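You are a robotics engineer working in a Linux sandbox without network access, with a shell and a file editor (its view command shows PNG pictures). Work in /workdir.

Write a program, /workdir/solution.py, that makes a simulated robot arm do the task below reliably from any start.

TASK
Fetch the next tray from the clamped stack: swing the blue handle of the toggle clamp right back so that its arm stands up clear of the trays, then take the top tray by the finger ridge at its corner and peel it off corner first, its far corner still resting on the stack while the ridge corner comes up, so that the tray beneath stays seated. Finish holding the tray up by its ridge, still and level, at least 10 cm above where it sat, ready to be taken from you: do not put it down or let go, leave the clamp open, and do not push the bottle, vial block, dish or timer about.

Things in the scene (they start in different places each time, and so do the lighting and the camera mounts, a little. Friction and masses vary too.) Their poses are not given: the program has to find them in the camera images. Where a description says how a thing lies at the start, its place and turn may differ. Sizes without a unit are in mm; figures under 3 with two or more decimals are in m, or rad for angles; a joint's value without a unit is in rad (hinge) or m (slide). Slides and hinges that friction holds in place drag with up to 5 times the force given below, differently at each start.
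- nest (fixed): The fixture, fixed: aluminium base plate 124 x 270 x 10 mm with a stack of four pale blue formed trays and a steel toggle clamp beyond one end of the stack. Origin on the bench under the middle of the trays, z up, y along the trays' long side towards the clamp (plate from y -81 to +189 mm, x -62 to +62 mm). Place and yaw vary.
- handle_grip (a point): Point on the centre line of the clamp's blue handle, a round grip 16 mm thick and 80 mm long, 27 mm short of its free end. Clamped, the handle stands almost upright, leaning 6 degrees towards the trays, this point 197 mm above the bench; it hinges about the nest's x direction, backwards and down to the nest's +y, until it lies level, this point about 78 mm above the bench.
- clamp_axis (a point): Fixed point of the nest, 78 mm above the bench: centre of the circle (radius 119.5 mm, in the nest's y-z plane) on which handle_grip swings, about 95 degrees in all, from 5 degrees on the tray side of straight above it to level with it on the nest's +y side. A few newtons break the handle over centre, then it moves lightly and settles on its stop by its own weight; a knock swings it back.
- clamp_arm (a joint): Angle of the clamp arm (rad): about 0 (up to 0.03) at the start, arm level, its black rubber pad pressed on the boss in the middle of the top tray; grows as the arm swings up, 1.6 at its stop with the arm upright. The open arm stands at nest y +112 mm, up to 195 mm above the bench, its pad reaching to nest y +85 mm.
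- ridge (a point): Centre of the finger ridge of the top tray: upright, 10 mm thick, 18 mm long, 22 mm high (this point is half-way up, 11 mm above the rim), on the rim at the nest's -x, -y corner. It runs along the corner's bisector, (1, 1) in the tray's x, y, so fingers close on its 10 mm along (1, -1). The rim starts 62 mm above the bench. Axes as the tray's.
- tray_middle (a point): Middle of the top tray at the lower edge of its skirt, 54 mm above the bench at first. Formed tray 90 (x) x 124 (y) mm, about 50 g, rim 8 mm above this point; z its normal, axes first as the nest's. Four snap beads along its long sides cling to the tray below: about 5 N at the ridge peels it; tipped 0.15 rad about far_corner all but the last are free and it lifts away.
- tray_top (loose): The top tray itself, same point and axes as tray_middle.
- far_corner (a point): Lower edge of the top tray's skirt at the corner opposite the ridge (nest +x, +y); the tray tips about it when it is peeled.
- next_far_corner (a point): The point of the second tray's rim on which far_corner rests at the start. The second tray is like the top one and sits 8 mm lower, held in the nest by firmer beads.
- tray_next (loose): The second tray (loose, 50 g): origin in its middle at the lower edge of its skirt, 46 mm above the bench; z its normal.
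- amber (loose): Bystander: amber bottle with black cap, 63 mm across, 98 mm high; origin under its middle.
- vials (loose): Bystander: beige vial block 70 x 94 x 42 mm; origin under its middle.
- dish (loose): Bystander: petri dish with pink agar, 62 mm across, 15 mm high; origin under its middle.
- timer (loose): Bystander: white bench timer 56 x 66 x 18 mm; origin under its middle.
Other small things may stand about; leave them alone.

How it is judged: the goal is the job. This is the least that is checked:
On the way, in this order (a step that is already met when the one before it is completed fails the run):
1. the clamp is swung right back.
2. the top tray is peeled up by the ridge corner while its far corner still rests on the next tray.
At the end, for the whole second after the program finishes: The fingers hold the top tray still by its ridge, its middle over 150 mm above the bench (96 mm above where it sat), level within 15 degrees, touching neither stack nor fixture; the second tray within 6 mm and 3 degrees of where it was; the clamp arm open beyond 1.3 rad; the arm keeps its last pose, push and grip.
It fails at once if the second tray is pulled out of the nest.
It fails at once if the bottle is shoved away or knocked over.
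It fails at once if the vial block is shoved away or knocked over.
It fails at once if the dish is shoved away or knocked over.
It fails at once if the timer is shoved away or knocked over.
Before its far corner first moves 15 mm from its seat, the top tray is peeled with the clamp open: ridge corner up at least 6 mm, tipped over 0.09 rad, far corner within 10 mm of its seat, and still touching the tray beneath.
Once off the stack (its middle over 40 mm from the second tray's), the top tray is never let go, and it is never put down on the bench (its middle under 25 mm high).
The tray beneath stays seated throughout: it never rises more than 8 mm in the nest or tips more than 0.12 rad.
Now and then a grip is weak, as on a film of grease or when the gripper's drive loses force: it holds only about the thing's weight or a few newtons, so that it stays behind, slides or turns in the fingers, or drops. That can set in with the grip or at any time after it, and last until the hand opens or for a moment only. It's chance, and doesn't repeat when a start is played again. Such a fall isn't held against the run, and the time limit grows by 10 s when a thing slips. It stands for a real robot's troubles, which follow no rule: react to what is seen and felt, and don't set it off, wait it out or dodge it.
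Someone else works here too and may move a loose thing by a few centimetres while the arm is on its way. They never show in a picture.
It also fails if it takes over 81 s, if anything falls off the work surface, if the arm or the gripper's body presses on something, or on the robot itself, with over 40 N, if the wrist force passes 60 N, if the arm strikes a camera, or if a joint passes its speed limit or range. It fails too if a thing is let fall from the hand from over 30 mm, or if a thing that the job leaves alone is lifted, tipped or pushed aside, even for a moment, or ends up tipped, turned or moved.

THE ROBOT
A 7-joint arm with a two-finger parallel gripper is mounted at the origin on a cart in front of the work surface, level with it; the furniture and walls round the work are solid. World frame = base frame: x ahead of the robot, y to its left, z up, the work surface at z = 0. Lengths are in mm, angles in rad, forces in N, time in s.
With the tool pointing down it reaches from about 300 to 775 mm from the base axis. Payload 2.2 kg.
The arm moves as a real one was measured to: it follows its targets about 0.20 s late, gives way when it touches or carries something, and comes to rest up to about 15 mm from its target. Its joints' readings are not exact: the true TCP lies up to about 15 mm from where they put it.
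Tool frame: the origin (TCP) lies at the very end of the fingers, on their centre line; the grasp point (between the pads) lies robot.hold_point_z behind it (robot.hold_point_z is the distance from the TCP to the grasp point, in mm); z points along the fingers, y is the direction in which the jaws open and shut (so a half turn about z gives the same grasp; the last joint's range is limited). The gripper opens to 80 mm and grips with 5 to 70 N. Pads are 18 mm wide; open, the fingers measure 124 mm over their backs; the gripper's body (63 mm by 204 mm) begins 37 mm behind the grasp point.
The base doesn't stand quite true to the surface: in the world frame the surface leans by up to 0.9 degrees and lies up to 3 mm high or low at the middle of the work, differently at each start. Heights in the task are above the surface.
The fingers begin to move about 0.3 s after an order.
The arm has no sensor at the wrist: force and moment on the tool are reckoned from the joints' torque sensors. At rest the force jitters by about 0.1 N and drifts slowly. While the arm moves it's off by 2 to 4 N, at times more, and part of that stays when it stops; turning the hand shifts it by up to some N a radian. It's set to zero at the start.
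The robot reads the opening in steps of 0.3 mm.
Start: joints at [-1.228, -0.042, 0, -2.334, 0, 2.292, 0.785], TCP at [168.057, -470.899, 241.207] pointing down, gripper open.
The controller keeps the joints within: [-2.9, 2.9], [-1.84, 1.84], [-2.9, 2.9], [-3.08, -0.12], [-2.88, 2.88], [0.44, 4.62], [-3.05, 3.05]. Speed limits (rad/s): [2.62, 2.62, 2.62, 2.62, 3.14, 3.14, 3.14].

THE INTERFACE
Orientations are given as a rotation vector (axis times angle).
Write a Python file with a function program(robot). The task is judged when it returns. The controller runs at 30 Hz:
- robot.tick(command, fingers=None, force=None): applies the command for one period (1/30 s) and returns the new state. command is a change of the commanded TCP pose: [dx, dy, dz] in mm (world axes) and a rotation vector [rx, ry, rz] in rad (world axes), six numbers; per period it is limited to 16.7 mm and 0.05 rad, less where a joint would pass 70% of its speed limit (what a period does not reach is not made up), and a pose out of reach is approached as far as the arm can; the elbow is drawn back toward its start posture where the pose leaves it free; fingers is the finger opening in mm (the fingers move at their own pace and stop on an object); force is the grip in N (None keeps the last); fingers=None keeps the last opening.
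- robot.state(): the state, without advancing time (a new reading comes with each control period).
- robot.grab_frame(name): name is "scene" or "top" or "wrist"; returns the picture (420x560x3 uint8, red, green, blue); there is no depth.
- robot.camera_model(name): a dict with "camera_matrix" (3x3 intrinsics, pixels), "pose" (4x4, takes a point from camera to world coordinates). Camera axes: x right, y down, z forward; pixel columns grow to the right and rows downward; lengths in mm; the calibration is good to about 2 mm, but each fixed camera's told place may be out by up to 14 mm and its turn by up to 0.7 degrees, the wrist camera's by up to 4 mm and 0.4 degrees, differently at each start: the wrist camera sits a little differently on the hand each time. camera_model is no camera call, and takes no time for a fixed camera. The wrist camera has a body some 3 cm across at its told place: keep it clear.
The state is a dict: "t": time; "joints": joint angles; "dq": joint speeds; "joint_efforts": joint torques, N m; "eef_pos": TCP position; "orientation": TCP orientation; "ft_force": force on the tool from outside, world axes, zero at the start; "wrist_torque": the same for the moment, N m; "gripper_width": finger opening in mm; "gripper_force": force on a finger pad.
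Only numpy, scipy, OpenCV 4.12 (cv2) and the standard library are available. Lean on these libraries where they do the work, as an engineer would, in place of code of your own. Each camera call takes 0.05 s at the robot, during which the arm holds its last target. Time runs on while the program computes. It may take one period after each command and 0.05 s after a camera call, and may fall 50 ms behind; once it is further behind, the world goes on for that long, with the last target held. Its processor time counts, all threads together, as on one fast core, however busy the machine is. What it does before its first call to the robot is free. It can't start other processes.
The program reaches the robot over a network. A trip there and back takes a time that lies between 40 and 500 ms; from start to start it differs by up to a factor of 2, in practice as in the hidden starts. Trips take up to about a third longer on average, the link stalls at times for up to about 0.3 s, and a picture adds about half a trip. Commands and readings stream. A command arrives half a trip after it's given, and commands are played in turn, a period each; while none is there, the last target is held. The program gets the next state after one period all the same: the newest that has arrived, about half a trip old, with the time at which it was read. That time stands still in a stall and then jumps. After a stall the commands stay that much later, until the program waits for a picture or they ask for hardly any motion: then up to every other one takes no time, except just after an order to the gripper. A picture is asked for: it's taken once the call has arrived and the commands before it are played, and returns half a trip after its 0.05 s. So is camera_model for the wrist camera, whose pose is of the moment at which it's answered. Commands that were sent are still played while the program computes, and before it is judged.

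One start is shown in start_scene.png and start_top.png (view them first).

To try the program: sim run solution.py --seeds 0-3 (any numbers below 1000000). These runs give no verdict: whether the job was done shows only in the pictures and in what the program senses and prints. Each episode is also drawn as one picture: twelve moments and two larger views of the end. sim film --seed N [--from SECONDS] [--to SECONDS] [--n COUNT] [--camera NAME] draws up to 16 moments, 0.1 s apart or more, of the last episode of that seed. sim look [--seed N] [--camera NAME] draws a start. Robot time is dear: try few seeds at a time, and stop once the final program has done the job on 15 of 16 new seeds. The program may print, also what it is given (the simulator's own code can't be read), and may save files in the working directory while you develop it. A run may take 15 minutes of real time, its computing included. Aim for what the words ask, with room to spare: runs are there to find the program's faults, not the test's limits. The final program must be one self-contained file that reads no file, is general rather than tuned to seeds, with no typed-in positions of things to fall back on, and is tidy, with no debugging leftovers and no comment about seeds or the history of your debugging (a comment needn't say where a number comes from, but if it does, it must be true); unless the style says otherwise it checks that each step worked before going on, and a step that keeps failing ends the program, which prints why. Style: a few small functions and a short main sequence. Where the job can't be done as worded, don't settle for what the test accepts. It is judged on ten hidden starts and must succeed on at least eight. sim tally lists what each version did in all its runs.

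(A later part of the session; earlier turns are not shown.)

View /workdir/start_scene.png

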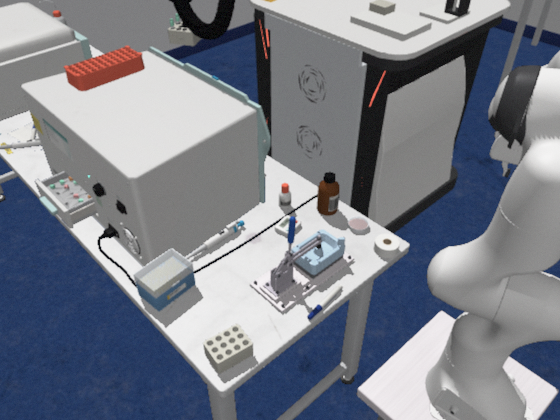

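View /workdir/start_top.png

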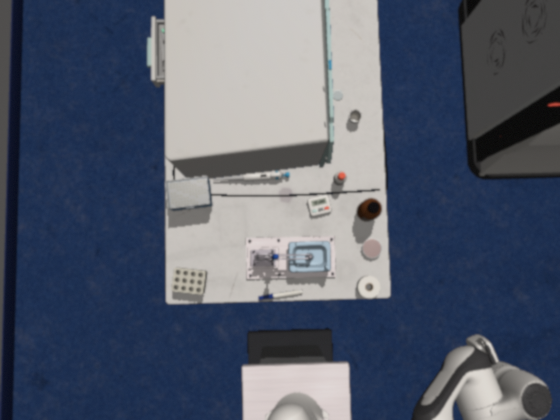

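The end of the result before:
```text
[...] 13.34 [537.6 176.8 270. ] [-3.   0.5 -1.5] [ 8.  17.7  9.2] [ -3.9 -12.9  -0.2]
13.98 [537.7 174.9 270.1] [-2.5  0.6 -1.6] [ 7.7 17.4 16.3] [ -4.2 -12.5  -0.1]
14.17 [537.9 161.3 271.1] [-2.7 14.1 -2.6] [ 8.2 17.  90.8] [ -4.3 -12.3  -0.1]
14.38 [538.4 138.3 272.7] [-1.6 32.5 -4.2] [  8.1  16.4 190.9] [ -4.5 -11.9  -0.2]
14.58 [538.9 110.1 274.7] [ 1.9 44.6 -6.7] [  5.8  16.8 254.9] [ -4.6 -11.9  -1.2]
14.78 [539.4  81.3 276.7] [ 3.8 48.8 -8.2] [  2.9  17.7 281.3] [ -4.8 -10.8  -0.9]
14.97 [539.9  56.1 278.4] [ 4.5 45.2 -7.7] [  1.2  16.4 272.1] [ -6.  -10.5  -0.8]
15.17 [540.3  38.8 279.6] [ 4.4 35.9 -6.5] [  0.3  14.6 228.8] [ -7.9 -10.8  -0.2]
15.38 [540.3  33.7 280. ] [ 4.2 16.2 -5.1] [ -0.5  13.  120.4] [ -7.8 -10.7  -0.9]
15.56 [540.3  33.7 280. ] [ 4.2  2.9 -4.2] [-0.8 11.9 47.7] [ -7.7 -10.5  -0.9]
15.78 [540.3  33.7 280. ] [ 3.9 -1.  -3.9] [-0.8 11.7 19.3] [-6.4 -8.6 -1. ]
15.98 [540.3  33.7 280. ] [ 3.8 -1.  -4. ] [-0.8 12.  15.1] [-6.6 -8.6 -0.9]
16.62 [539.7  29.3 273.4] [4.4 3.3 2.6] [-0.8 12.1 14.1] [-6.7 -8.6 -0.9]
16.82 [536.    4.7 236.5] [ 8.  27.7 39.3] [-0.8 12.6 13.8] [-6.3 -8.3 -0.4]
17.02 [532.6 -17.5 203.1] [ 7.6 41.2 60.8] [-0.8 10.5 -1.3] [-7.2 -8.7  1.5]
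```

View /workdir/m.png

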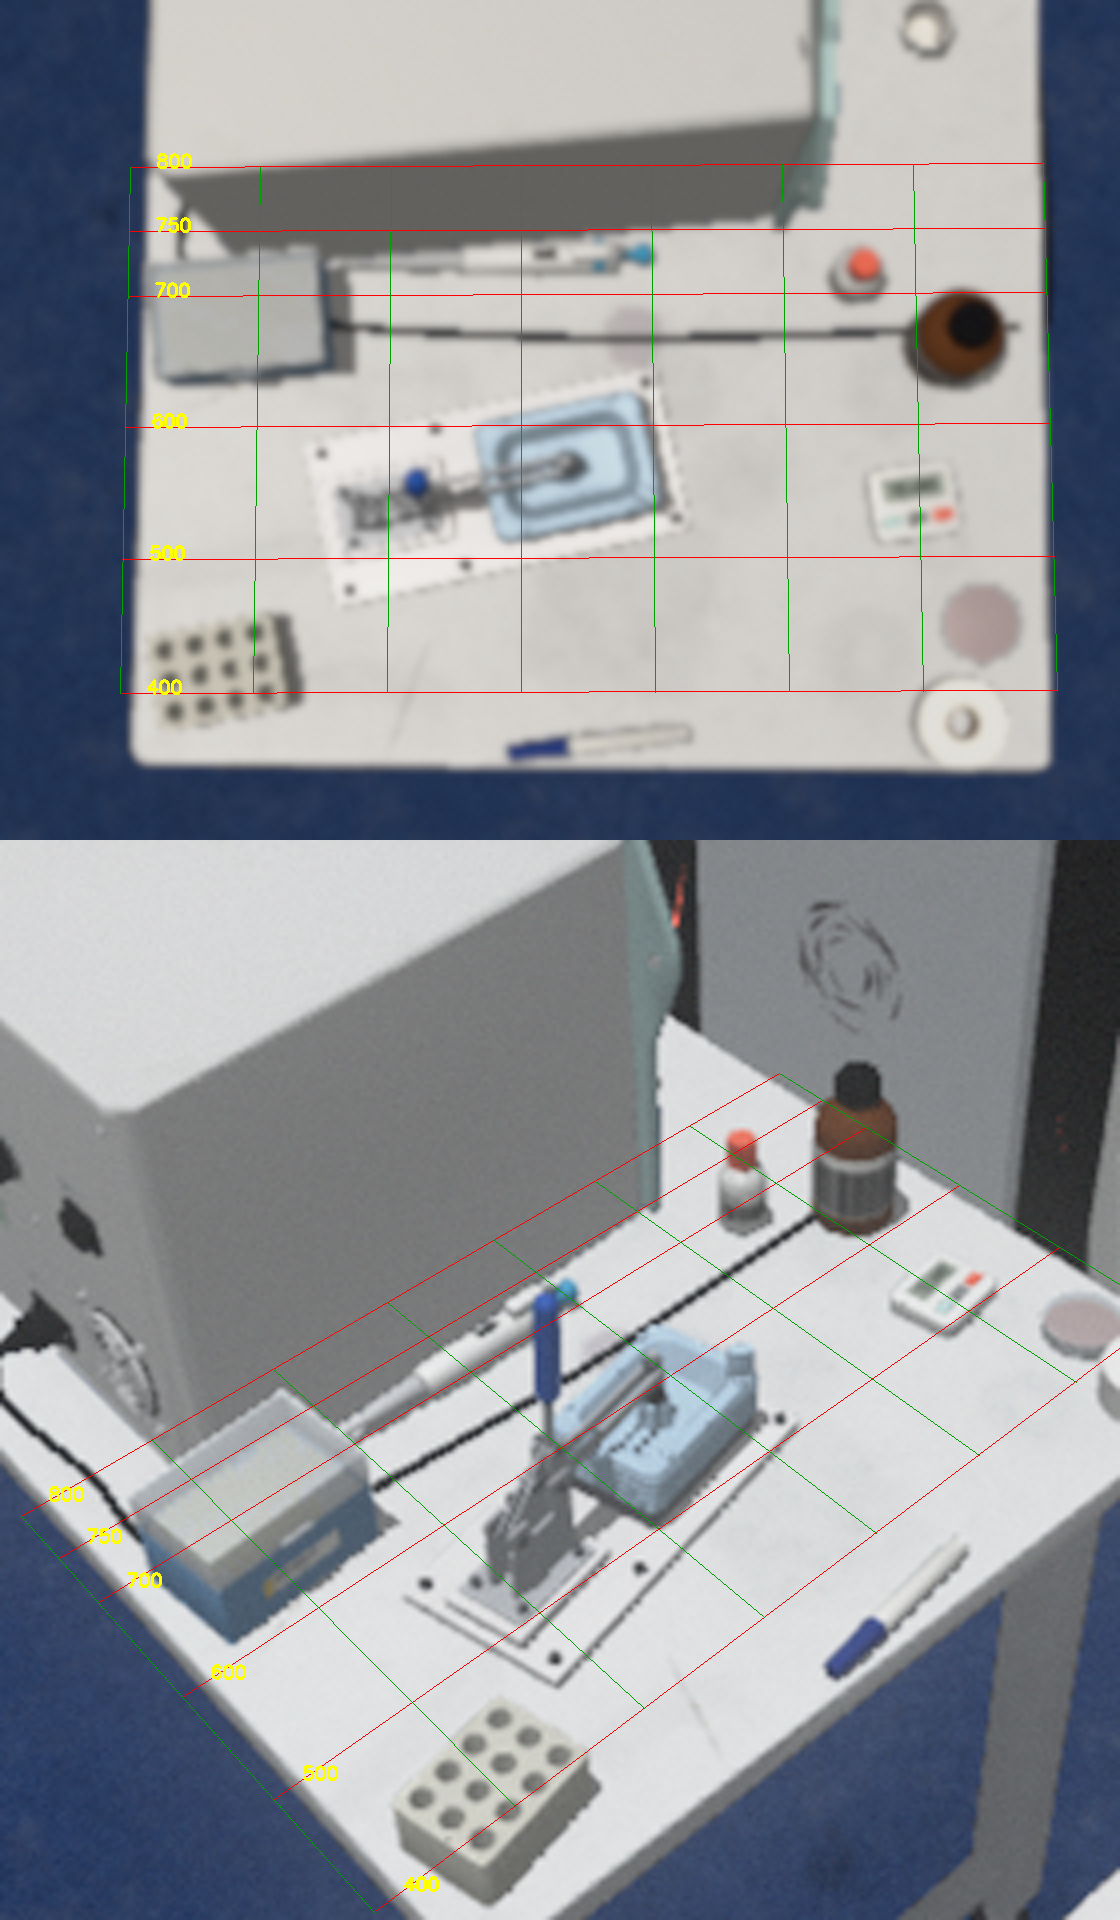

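```bash
cd /workdir; cat > vis.py <<'E'
import numpy as np, cv2
from scipy.ndimage import maximum_filter1d
from scipy.spatial.transform import Rotation
def pose(p=(0,0,0),r=(0,0,0)):
    T=np.eye(4);T[:3,:3]=Rotation.from_rotvec(r).as_matrix();T[:3,3]=p;return T
def apply(T,p): return np.asarray(p)@T[:3,:3].T+T[:3,3]
def ring(hx,hy,r,z,n=(10,14,3)):
    """anticlockwise rounded rectangle: points and tangents"""
    P=[];Tn=[]
    for k,(sx,sy) in enumerate([(1,1),(-1,1),(-1,-1),(1,-1)]):
        c=np.array([sx*(hx-r),sy*(hy-r)])
        for a in (k+(np.arange(n[2])+.5)/n[2])*np.pi/2:
            P.append(c+r*np.array([np.cos(a),np.sin(a)]));Tn.append([-np.sin(a),np.cos(a)])
        a=(k+1)*np.pi/2;t=np.array([-np.sin(a),np.cos(a)]);m=n[k%2];L=2*((hx,hy)[k%2]-r)
        for u in (np.arange(m)+.5)/max(m,1):
            P.append(c+r*np.array([np.cos(a),np.sin(a)])+t*u*L);Tn.append(t)
    return np.c_[P,np.full(len(P),z)],np.c_[Tn,np.zeros(len(P))]
class View:
    def __init__(s,im,K,T):
        s.K=K;s.T=T;f=cv2.GaussianBlur(im.astype('f4'),(0,0),0.9)
        L=np.log(f.mean(2)+15);C=(f[...,2]-f[...,0])/(f[...,2]+f[...,0]+15)
        s.g=cv2.merge([cv2.Sobel(c,-1,*d,scale=1/8) for c in (L,C) for d in ((1,0),(0,1))])
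    def project(s,P):
        q=apply(np.linalg.inv(s.T),P)@s.K.T;return q[...,:2]/np.maximum(q[...,2:],1)
    def profile(s,P,Tn,cue,reach):
        uv=s.project(P);t=s.project(P+Tn)-uv;t/=np.linalg.norm(t,axis=1,keepdims=True)+1e-9
        n=np.c_[-t[:,1],t[:,0]];o=np.arange(-reach,reach+.1,.5)
        xy=(uv[:,None]+o[:,None]*n[:,None]).astype('f4')
        g=cv2.remap(s.g,xy,None,cv2.INTER_LINEAR).reshape(len(P),-1,2,2)
        a=-(g*n[:,None,None]).sum(3)*cue[:,None];m=np.linalg.norm(g,axis=3)
        a=np.maximum(a,0)
        r=a/(a+[.015,.01])*(a/(m+1e-6))**4*(a/(maximum_filter1d(a,7,axis=1)+1e-6))**4
        return uv,n,o,r.max(2)
E
cat > shape.py <<'E'
import pickle,sys
from vis import *
from scipy.optimize import least_squares
np.set_printoptions(precision=2,suppress=True,linewidth=150)
sh,log=pickle.load(open('d/p1.pkl','rb'));C=pickle.load(open('d/cams1.pkl','rb'))
S0=dict(ox=44,oy=61,oz=61,orr=10,px=34,py=51,pr=17,fx=24,fy=41,fz=40,fr=9,rx=-35.5,ry=-53,sx=52,s1=-71,s2=90,s3=178,sz=16,sr=2.4,hy=104,hz=216,br=14,rw=4.7,rl=8.7)
def model(S,cam):
    g=lambda k:S[k];out=[]
    def add(PT,cue,T=np.eye(4),keep=None):
        P,Tn=apply(T,PT[0]),PT[1]@T[:3,:3].T;c=np.tile(np.array(cue,float),(len(P),1))
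        if keep is not None:c*=keep[:,None]
        out.append((P,Tn,c))
    P,Tn=ring(g('ox'),g('oy'),g('orr'),g('oz'));N=np.c_[Tn[:,1],-Tn[:,0],Tn[:,2]];v=cam-P;v/=np.linalg.norm(v,axis=1,keepdims=True)
    add((P,Tn),(0,1),keep=(N*v).sum(1)<-.1)
    add(ring(g('px'),g('py'),g('pr'),62),(-1,0));add(ring(g('fx'),g('fy'),g('fr'),g('fz'),(6,10,3)),(1,0))
    add(ring(g('rl'),g('rw'),g('rw')-.5,84,(4,0,3)),(1,1),pose((g('rx'),g('ry'),0),(0,0,np.pi/4)))
    for x in(-1,1):
        for y in ('s1','s2','s3'): add(ring(g('sr'),g('sr'),g('sr'),g('sz'),(0,0,2)),(-1,0),pose((x*g('sx'),g(y),0)))
    add(ring(61.5,134.5,.1,10,(12,24,0)),(1,0),pose((0,54,0)))
    h=np.array([0,g('hy'),g('hz')]);d=cam-h;Rm=Rotation.align_vectors([d],[[0,0,1]])[0]
    add(ring(8,8,8,0,(0,0,6)),(0,1),pose(h,Rm.as_rotvec()))
    return [np.vstack(a) for a in zip(*out)]
ids=sorted(C);V={i:View(sh[i]['im'],sh[i]['m']['camera_matrix'],np.linalg.inv(C[i])) for i in ids}
T0={i:V[i].T.copy() for i in ids};ks=list(S0);x=np.r_[[S0[k] for k in ks],np.zeros(6*len(ids))];x0=x.copy()
def setx(x):
    for j,i in enumerate(ids): v=x[len(ks)+6*j:][:6];V[i].T=pose(v[:3],v[3:]/300)@T0[i]
    return dict(zip(ks,x))
for sig in (4,3,2,1.5,1,1):
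    S=setx(x);tg={}
    for i in ids:
        P,Tn,c=model(S,V[i].T[:3,3]);uv,n,o,r=V[i].profile(P,Tn,c,10);w=r*np.exp(-.5*(o/sig)**2);W=w.sum(1)
        tg[i]=(uv+n*((w@o)/(W+1e-9))[:,None],n,np.sqrt(w.max(1)))
    def res(x):
        S=setx(x);return np.concatenate([((V[i].project(model(S,V[i].T[:3,3])[0])-tg[i][0])*tg[i][1]).sum(1)*tg[i][2] for i in ids]+[(x-x0)*.03])
    s=least_squares(res,x,loss='cauchy',f_scale=.7,max_nfev=6);x=s.x
print({k:round(float(v),1) for k,v in zip(ks,x)},s.cost);S=setx(x)
ims=[]
for i in ids:
    Tw=sh[i]['m']['pose']@np.linalg.inv(V[i].T);print(i,Tw[:3,3],1000*Rotation.from_matrix(Tw[:3,:3]).as_rotvec(),apply(Tw,(-35,-53,73)))
    im=cv2.resize((255*(sh[i]['im'][...,::-1]/200).clip(0,1)**.7).astype('u1'),None,fx=2,fy=2,interpolation=cv2.INTER_CUBIC)
    P,Tn,c=model(S,V[i].T[:3,3])
    for uv,w in zip(V[i].project(P),tg[i][2]): cv2.circle(im,tuple((uv*2+.5).clip(-9,3000).round().astype(int)),1,(0,200,0) if w>.4 else (0,0,255),-1)
    ims.append(im[:560,:900])
cv2.imwrite('m.png',np.vstack([np.hstack([ims[a],ims[b]]) for a,b in((1,2),(4,6),(7,8))]))
E
time python3 shape.py
```

View /workdir/m.png

```text
{'ox': 44.4, 'oy': 61.9, 'oz': 60.3, 'orr': 9.9, 'px': 33.8, 'py': 51.2, 'pr': 19.1, 'fx': 23.3, 'fy': 40.7, 'fz': 44.2, 'fr': 11.7, 'rx': -34.2, 'ry': -51.4, 'sx': 52.5, 's1': -71.0, 's2': 91.5, 's3': 178.9, 'sz': 15.8, 'sr': 3.0, 'hy': 104.9, 'hz': 216.3, 'br': 14.0, 'rw': 4.5, 'rl': 8.4} 43.16704168392535
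3 [565.43  58.24   5.28] [ 16.66 -20.94 209.9 ] [540.87  -2.24  76.7 ]
4 [565.59  58.36   5.93] [ 17.48 -22.65 212.14] [541.04  -2.25  77.26]
5 [570.09  55.34   6.26] [ -5.06 -20.22 212.56] [545.56  -3.64  78.94]
6 [569.23  56.71   8.73] [  1.75 -17.68 211.55] [544.88  -2.72  81.1 ]
7 [567.57  56.12   5.49] [  7.98 -12.66 207.78] [543.41  -3.63  77.66]
8 [567.76  58.01   6.49] [  6.07 -13.02 213.23] [543.87  -1.73  78.76]
9 [567.66  59.04   7.32] [ 17.39 -12.6  209.44] [543.68  -1.42  78.95]
10 [565.34  61.43   7.2 ] [  3.47 -20.63 212.08] [540.82   1.84  79.39]
11 [565.77  60.05   5.68] [  4.98 -18.72 210.59] [541.32   0.41  77.84]

real	2m20.671s
user	2m27.493s
sys	0m0.832s
```

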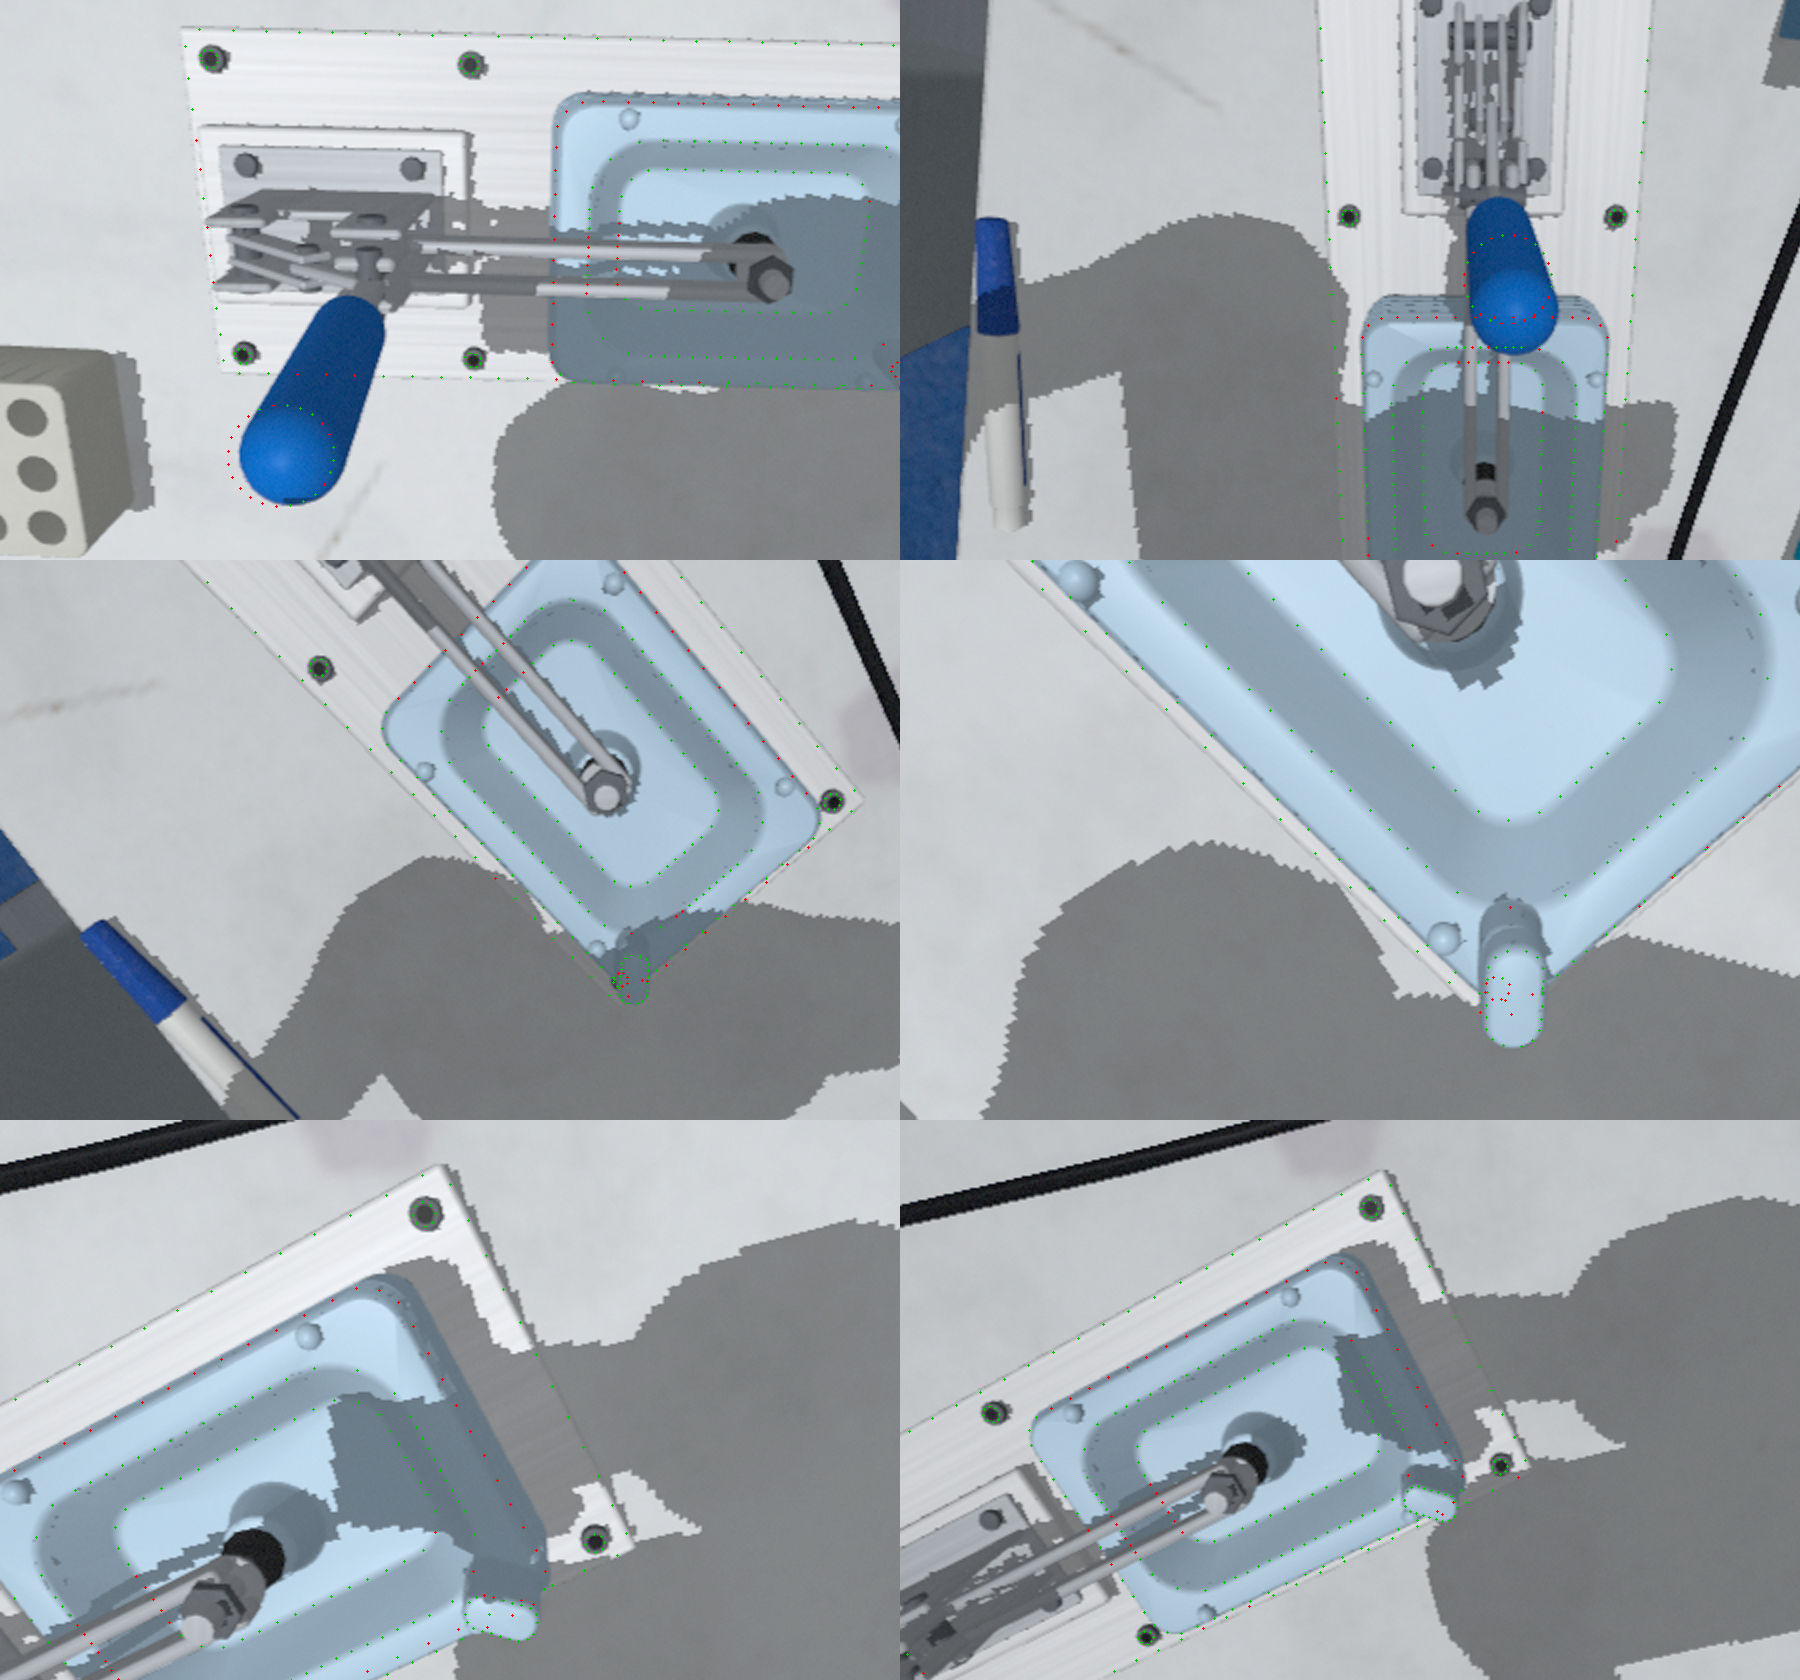

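```bash
cd /workdir; cat > an2.py <<'E'
import pickle
from vis import *
from scipy.optimize import least_squares
sh,log=pickle.load(open('d/p1.pkl','rb'))
N={3:([565.43,58.24,5.28],[16.66,-20.94,209.9]),4:([565.59,58.36,5.93],[17.48,-22.65,212.14]),5:([570.09,55.34,6.26],[-5.06,-20.22,212.56]),6:([569.23,56.71,8.73],[1.75,-17.68,211.55])}
D=[]
for i,(p,r) in N.items():
    im=sh[i]['im'].astype(float);m=((im[...,2]-im[...,0])/(im[...,2]+im[...,0]+15)>.5).astype('u1')
    v=View(sh[i]['im'],sh[i]['m']['camera_matrix'],np.linalg.inv(pose(p,np.array(r)/1e3))@sh[i]['m']['pose'])
    n,l=cv2.connectedComponents(m);u=v.project([0,105,205]).astype(int);c=max(cv2.findContours((l==l[u[1],u[0]]).astype('u1'),0,1)[0],key=len)[:,0]
    d=np.c_[c,np.ones(len(c))]@np.linalg.inv(v.K).T@v.T[:3,:3].T;D.append((v.T[:3,3],d/np.linalg.norm(d,axis=1,keepdims=True)))
def res(x):
    L=np.array([0,*x[:2]])+np.linspace(0,1,200)[:,None]*np.array([0,*(x[2:4]-x[:2])])
    return np.concatenate([np.linalg.norm(np.cross((L-o)[None],d[:,None]),axis=2).min(1)-x[4] for o,d in D])
s=least_squares(res,[104,216,111,150,8],loss='soft_l1');print(s.x,s.fun.std())
E
python3 an2.py
cat > coarse.py <<'E'
import pickle,time
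from vis import *
sh,log=pickle.load(open('d/p1.pkl','rb'));m=sh[0]['m']
def blueness(im):
    f=im.astype('f4');return (f[...,2]-f[...,0])/(f[...,2]+f[...,0]+15)
def rough(im,m):
    cell,org,size=4.,np.array([300,-400]),(125,200)
    b=blueness(im)
    def plan(z):
        H=m['camera_matrix']@np.linalg.inv(m['pose'])[:3]@np.array([[cell,0,org[0]],[0,cell,org[1]],[0,0,z],[0,0,1]])
        return cv2.warpPerspective(b,H,size,flags=cv2.INTER_LINEAR|cv2.WARP_INVERSE_MAP)
    trays=plan(58)
    handle=cv2.dilate(cv2.morphologyEx(plan(195),cv2.MORPH_TOPHAT,np.ones((9,9))),np.ones((3,3)))
    gy,gx=cell*np.mgrid[-22:23,-22:23];best=(-1,)
    for yaw in np.radians(np.arange(-180,180,4)):
        c,s=np.cos(yaw),np.sin(yaw);x,y=abs(c*gx+s*gy),abs(c*gy-s*gx)
        d=np.maximum(x-45,y-62)
        t=cv2.GaussianBlur(((d<0)+((d<-10)&(d>-22))).astype('f4'),(0,0),1)
        fit=np.pad(cv2.matchTemplate(trays,t,cv2.TM_CCOEFF_NORMED),22)
        h=cv2.warpAffine(handle,np.float32([[1,0,107*s/cell],[0,1,-107*c/cell]]),size)
        _,v,_,at=cv2.minMaxLoc(fit*np.minimum(h/.35,1)**.5*(1+.1*h))
        if v>best[0]:best=(v,org+cell*np.array(at),yaw)
    return best
ims=[]
for k in range(40):
    im=cv2.imread(f'tops/top_{k}.png');t=time.time();v,p,yaw=rough(im[...,::-1],m);T=pose((*p,0),(0,0,yaw))
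    print(k,round(v,2),p,round(np.degrees(yaw)),round(time.time()-t,2),apply(T,(0,240,0)).round())
    V=View(im,m['camera_matrix'],m['pose']);cv2.polylines(im,[V.project(apply(T,[(45,62,58),(-45,62,58),(-45,-62,58),(45,-62,58),(45,62,58),(0,107,195)])).round().astype(int)],0,(0,0,255))
    ims.append(im[150:320,180:380])
cv2.imwrite('m.png',np.vstack([np.hstack(ims[i*8:i*8+8]) for i in range(5)]))
E
python3 coarse.py
```

View /workdir/m.png

```text
[102.13944649 220.08778482 106.93040163 154.68953115   7.48468438] 0.853019411927122
0 1.02 [564.  64.] 12 0.09 [514. 299.   0.]
1 1.0 [592.  -8.] 28 0.09 [479. 204.   0.]
2 1.01 [556.   4.] 8 0.08 [523. 242.   0.]
3 0.99 [572.  28.] -4 0.08 [589. 267.   0.]
4 0.76 [492. -52.] -16 0.07 [558. 179.   0.]
5 0.68 [528. -44.] -24 0.07 [626. 175.   0.]
6 0.73 [564.   8.] 16 0.07 [498. 239.   0.]
7 0.9 [516. -40.] -12 0.07 [566. 195.   0.]
8 0.75 [488.  36.] 16 0.08 [422. 267.   0.]
9 0.83 [596. -52.] -12 0.07 [646. 183.   0.]
10 0.95 [616. -28.] -4 0.07 [633. 211.   0.]
11 1.02 [472.   4.] -16 0.16 [538. 235.   0.]
12 0.83 [536.  32.] -24 0.16 [634. 251.   0.]
13 0.98 [596. -88.] -8 0.16 [629. 150.   0.]
14 0.97 [584. -88.] -8 0.16 [617. 150.   0.]
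15 0.7 [512.  16.] -20 0.16 [594. 242.   0.]
16 0.86 [536. -60.] 8 0.16 [503. 178.   0.]
17 0.93 [528.   8.] 8 0.16 [495. 246.   0.]
18 1.01 [512. -56.] 0 0.16 [512. 184.   0.]
19 0.98 [556. -32.] -12 0.14 [606. 203.   0.]
20 1.02 [568.  60.] 16 0.15 [502. 291.   0.]
21 0.9 [476. -52.] -28 0.16 [589. 160.   0.]
22 0.78 [580.  64.] 24 0.17 [482. 283.   0.]
23 0.94 [488. -48.] -24 0.18 [586. 171.   0.]
24 0.64 [588. -80.] 8 0.11 [555. 158.   0.]
25 0.96 [584.  76.] 16 0.18 [518. 307.   0.]
26 0.96 [592.  80.] 24 0.16 [494. 299.   0.]
27 0.99 [560.  24.] 4 0.16 [543. 263.   0.]
28 0.87 [584. -68.] -12 0.18 [634. 167.   0.]
29 1.02 [584. -16.] 12 0.17 [534. 219.   0.]
30 0.99 [560.  32.] -4 0.16 [577. 271.   0.]
31 0.83 [632.  16.] 4 0.17 [615. 255.   0.]
32 0.73 [520. 124.] -4 0.17 [537. 363.   0.]
33 0.92 [532.  44.] 4 0.18 [515. 283.   0.]
34 0.84 [504. -20.] -4 0.17 [521. 219.   0.]
35 0.91 [560. -48.] -4 0.17 [577. 191.   0.]
36 0.86 [516. -80.] -24 0.18 [614. 139.   0.]
37 0.92 [568.  76.] 16 0.17 [502. 307.   0.]
38 0.92 [616.  -4.] 8 0.17 [583. 234.   0.]
39 0.89 [564. -56.] 8 0.18 [531. 182.   0.]
```

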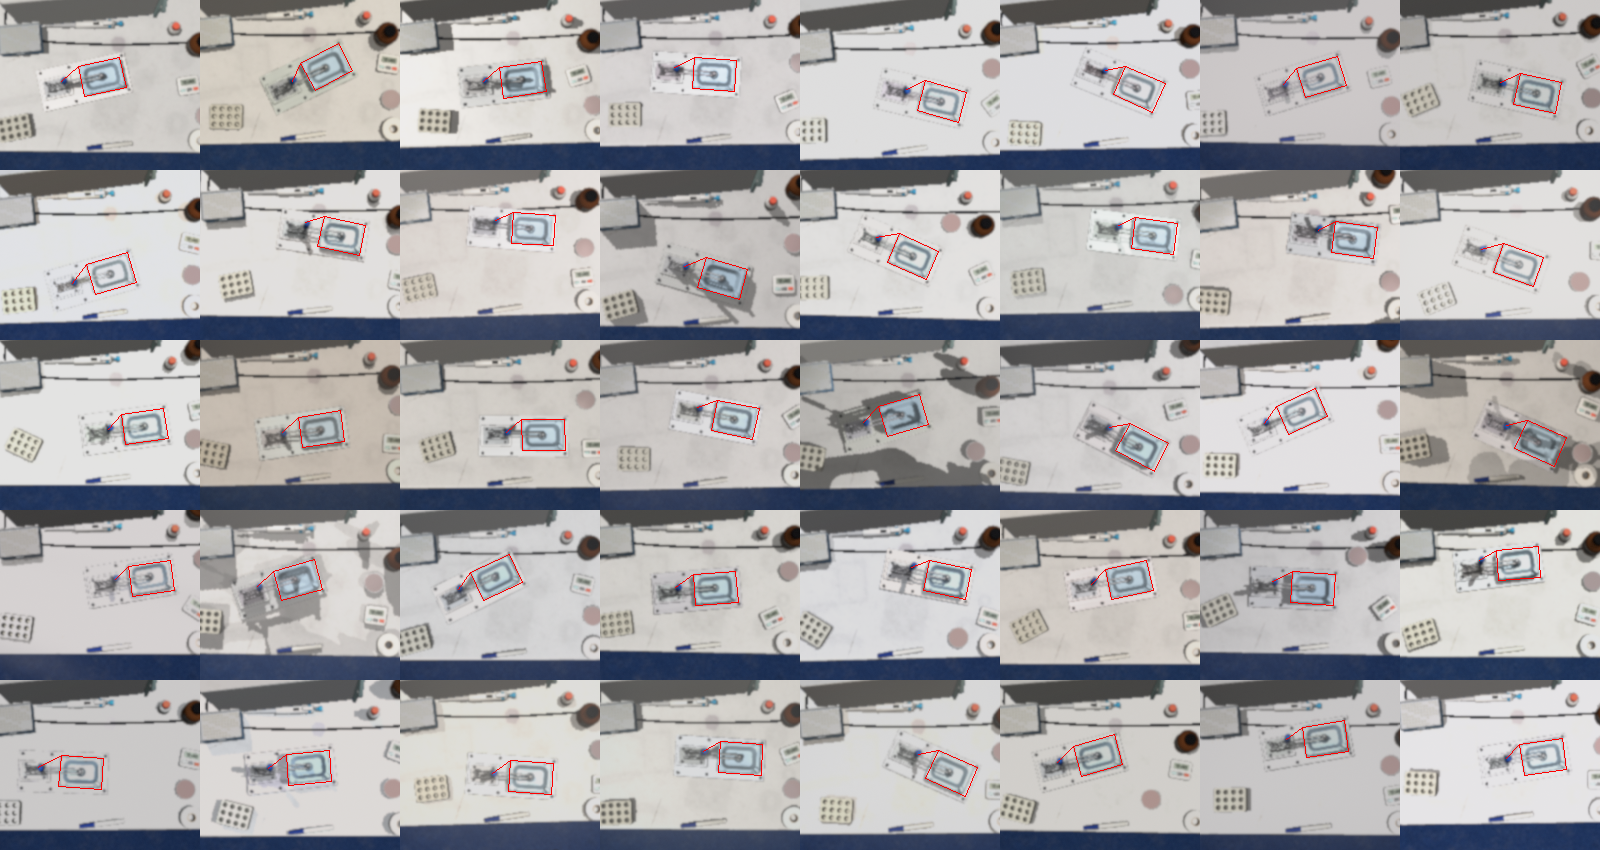

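```bash
cd /workdir; cat > probe2.py <<'E'
import pickle,os,time
def program(robot):
    s=robot.state(); im=robot.grab_frame('wrist'); m=robot.camera_model('wrist')
    pickle.dump((s,im,m,robot.camera_model('top'),robot.state()['t']),open('d/f_%d.pkl'%time.time_ns(),'wb'))
E
sim run probe2.py --seeds 1-16 | grep -c ran; cat > fing.py <<'E'
import pickle,glob
from vis import *
np.set_printoptions(precision=2,suppress=True,linewidth=150)
from scipy.optimize import least_squares
D=[]
for f in sorted(glob.glob('d/f_*')):
    s,im,m,mt,t=pickle.load(open(f,'rb'));M=np.linalg.inv(pose(s['eef_pos'],s['orientation']))@m['pose'];K=m['camera_matrix']
    f=cv2.GaussianBlur(im.astype('f4'),(0,0),.7);b=(f[...,2]-f[...,0])/(f[...,2]+f[...,0]+15)
    mask=(b<.25).astype('u1');mask[:320]=0;n,l=cv2.connectedComponents(mask);v=View(im,K,M);o=[]
    for sd in(-1,1):
        u=v.project([0,sd*46,-6]).astype(int);c=l==l[u[1],u[0]];cols=np.flatnonzero(c.any(0));e=cols[-1] if sd<0 else cols[0]
        o+=[e-sd*.5,np.flatnonzero(c[:,e+sd*22])[0]-.5]
    D.append((v,o,s['gripper_width']));print(M[:3,3],K[0,0].round(),K[:2,2],o,s['gripper_width'],round(t,2),round(float(b[300,500]),2))
def pred(v,x,w,d=np.zeros(3)): return np.r_[v.project(np.array([-7,-40+x[2],x[0]])-d)[0],v.project(np.array([x[1],-45,-1])-d)[1],v.project(np.array([-7,40-x[2],x[0]])-d)[0],v.project(np.array([x[1],45,-1])-d)[1]]
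s=least_squares(lambda x:np.concatenate([pred(v,x*[1,1,0],w)-o for v,o,w in D]),[0,6,0]);print(s.x);x=s.x*[1,1,0]
for v,o,w in D:
    s=least_squares(lambda d:pred(v,x,w,d)-o,[0,0,0]);print(s.x,s.fun)
E
python3 fing.py
```

```text
16
[ 73.88  -6.59 -91.59] 462.0 [275.99 208.37] [np.float64(130.5), np.float64(350.5), np.float64(457.5), np.float64(349.5)] 80.372 0.42 0.39
[ 73.87  -6.59 -91.58] 462.0 [275.99 208.37] [np.float64(140.5), np.float64(345.5), np.float64(471.5), np.float64(345.5)] 80.372 0.38 0.4
[ 73.87  -6.57 -91.58] 462.0 [275.99 208.37] [np.float64(144.5), np.float64(351.5), np.float64(467.5), np.float64(353.5)] 80.372 0.49 0.49
[ 73.87  -6.58 -91.57] 462.0 [275.99 208.37] [np.float64(144.5), np.float64(333.5), np.float64(463.5), np.float64(332.5)] 80.372 0.43 0.5
[ 73.89  -6.59 -91.59] 462.0 [275.99 208.37] [np.float64(146.5), np.float64(327.5), np.float64(470.5), np.float64(329.5)] 80.372 0.4 0.52
[ 73.87  -6.6  -91.57] 462.0 [275.99 208.37] [np.float64(143.5), np.float64(350.5), np.float64(477.5), np.float64(349.5)] 80.372 0.3 0.41
[ 73.89  -6.6  -91.6 ] 462.0 [275.99 208.37] [np.float64(135.5), np.float64(345.5), np.float64(464.5), np.float64(344.5)] 80.372 0.43 0.49
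[ 73.86  -6.62 -91.56] 462.0 [275.99 208.37] [np.float64(134.5), np.float64(347.5), np.float64(462.5), np.float64(349.5)] 80.372 0.42 0.51
[ 73.86  -6.56 -91.54] 462.0 [275.99 208.37] [np.float64(146.5), np.float64(345.5), np.float64(476.5), np.float64(346.5)] 80.372 0.42 0.52
[ 73.87  -6.59 -91.59] 462.0 [275.99 208.37] [np.float64(134.5), np.float64(347.5), np.float64(453.5), np.float64(346.5)] 80.372 0.42 0.47
[ 73.88  -6.6  -91.6 ] 462.0 [275.99 208.37] [np.float64(147.5), np.float64(350.5), np.float64(468.5), np.float64(352.5)] 80.372 0.38 0.5
[ 73.87  -6.59 -91.59] 462.0 [275.99 208.37] [np.float64(136.5), np.float64(343.5), np.float64(471.5), np.float64(344.5)] 80.372 0.33 0.5
[ 73.87  -6.59 -91.57] 462.0 [275.99 208.37] [np.float64(147.5), np.float64(347.5), np.float64(478.5), np.float64(348.5)] 80.372 0.46 0.45
[ 73.87  -6.63 -91.58] 462.0 [275.99 208.37] [np.float64(145.5), np.float64(351.5), np.float64(472.5), np.float64(351.5)] 80.372 0.41 0.47
[ 73.87  -6.61 -91.57] 462.0 [275.99 208.37] [np.float64(123.5), np.float64(345.5), np.float64(457.5), np.float64(346.5)] 80.372 0.38 0.48
[ 73.88  -6.58 -91.6 ] 462.0 [275.99 208.37] [np.float64(136.5), np.float64(355.5), np.float64(467.5), np.float64(357.5)] 80.372 0.28 0.51
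[-1.18  6.39  0.  ]
[0.97 2.22 0.04] [ 0.   -0.66 -0.    0.66]
[-0.87 -0.64  0.81] [ 0.   -0.17 -0.    0.17]
[ 2.42 -0.82 -0.94] [-0.    0.84  0.   -0.84]
[-1.09 -0.41 -3.74] [ 0.   -0.65 -0.    0.65]
[-3.18 -1.41 -2.58] [-0.    0.85  0.   -0.85]
[-0.52 -1.63  2.  ] [ 0.   -0.67 -0.    0.67]
[-0.58  0.79  0.22] [ 0.   -0.67 -0.    0.67]
[0.43 1.15 0.19] [-0.    0.83  0.   -0.83]
[-0.53 -2.01  0.53] [-0.    0.34  0.   -0.34]
[ 2.08  2.1  -2.57] [ 0.   -0.66 -0.    0.66]
[ 2.62 -1.35 -1.59] [-0.    0.84  0.   -0.84]
[-2.03 -0.07  1.82] [-0.    0.33  0.   -0.33]
[-0.32 -2.33  1.  ] [-0.    0.34  0.   -0.34]
[ 1.3  -1.43  0.16] [ 0.   -0.18 -0.    0.18]
[-1.39  3.16  1.69] [-0.    0.33  0.   -0.33]
[1.52 0.32 1.7 ] [-0.    0.83  0.   -0.83]
```

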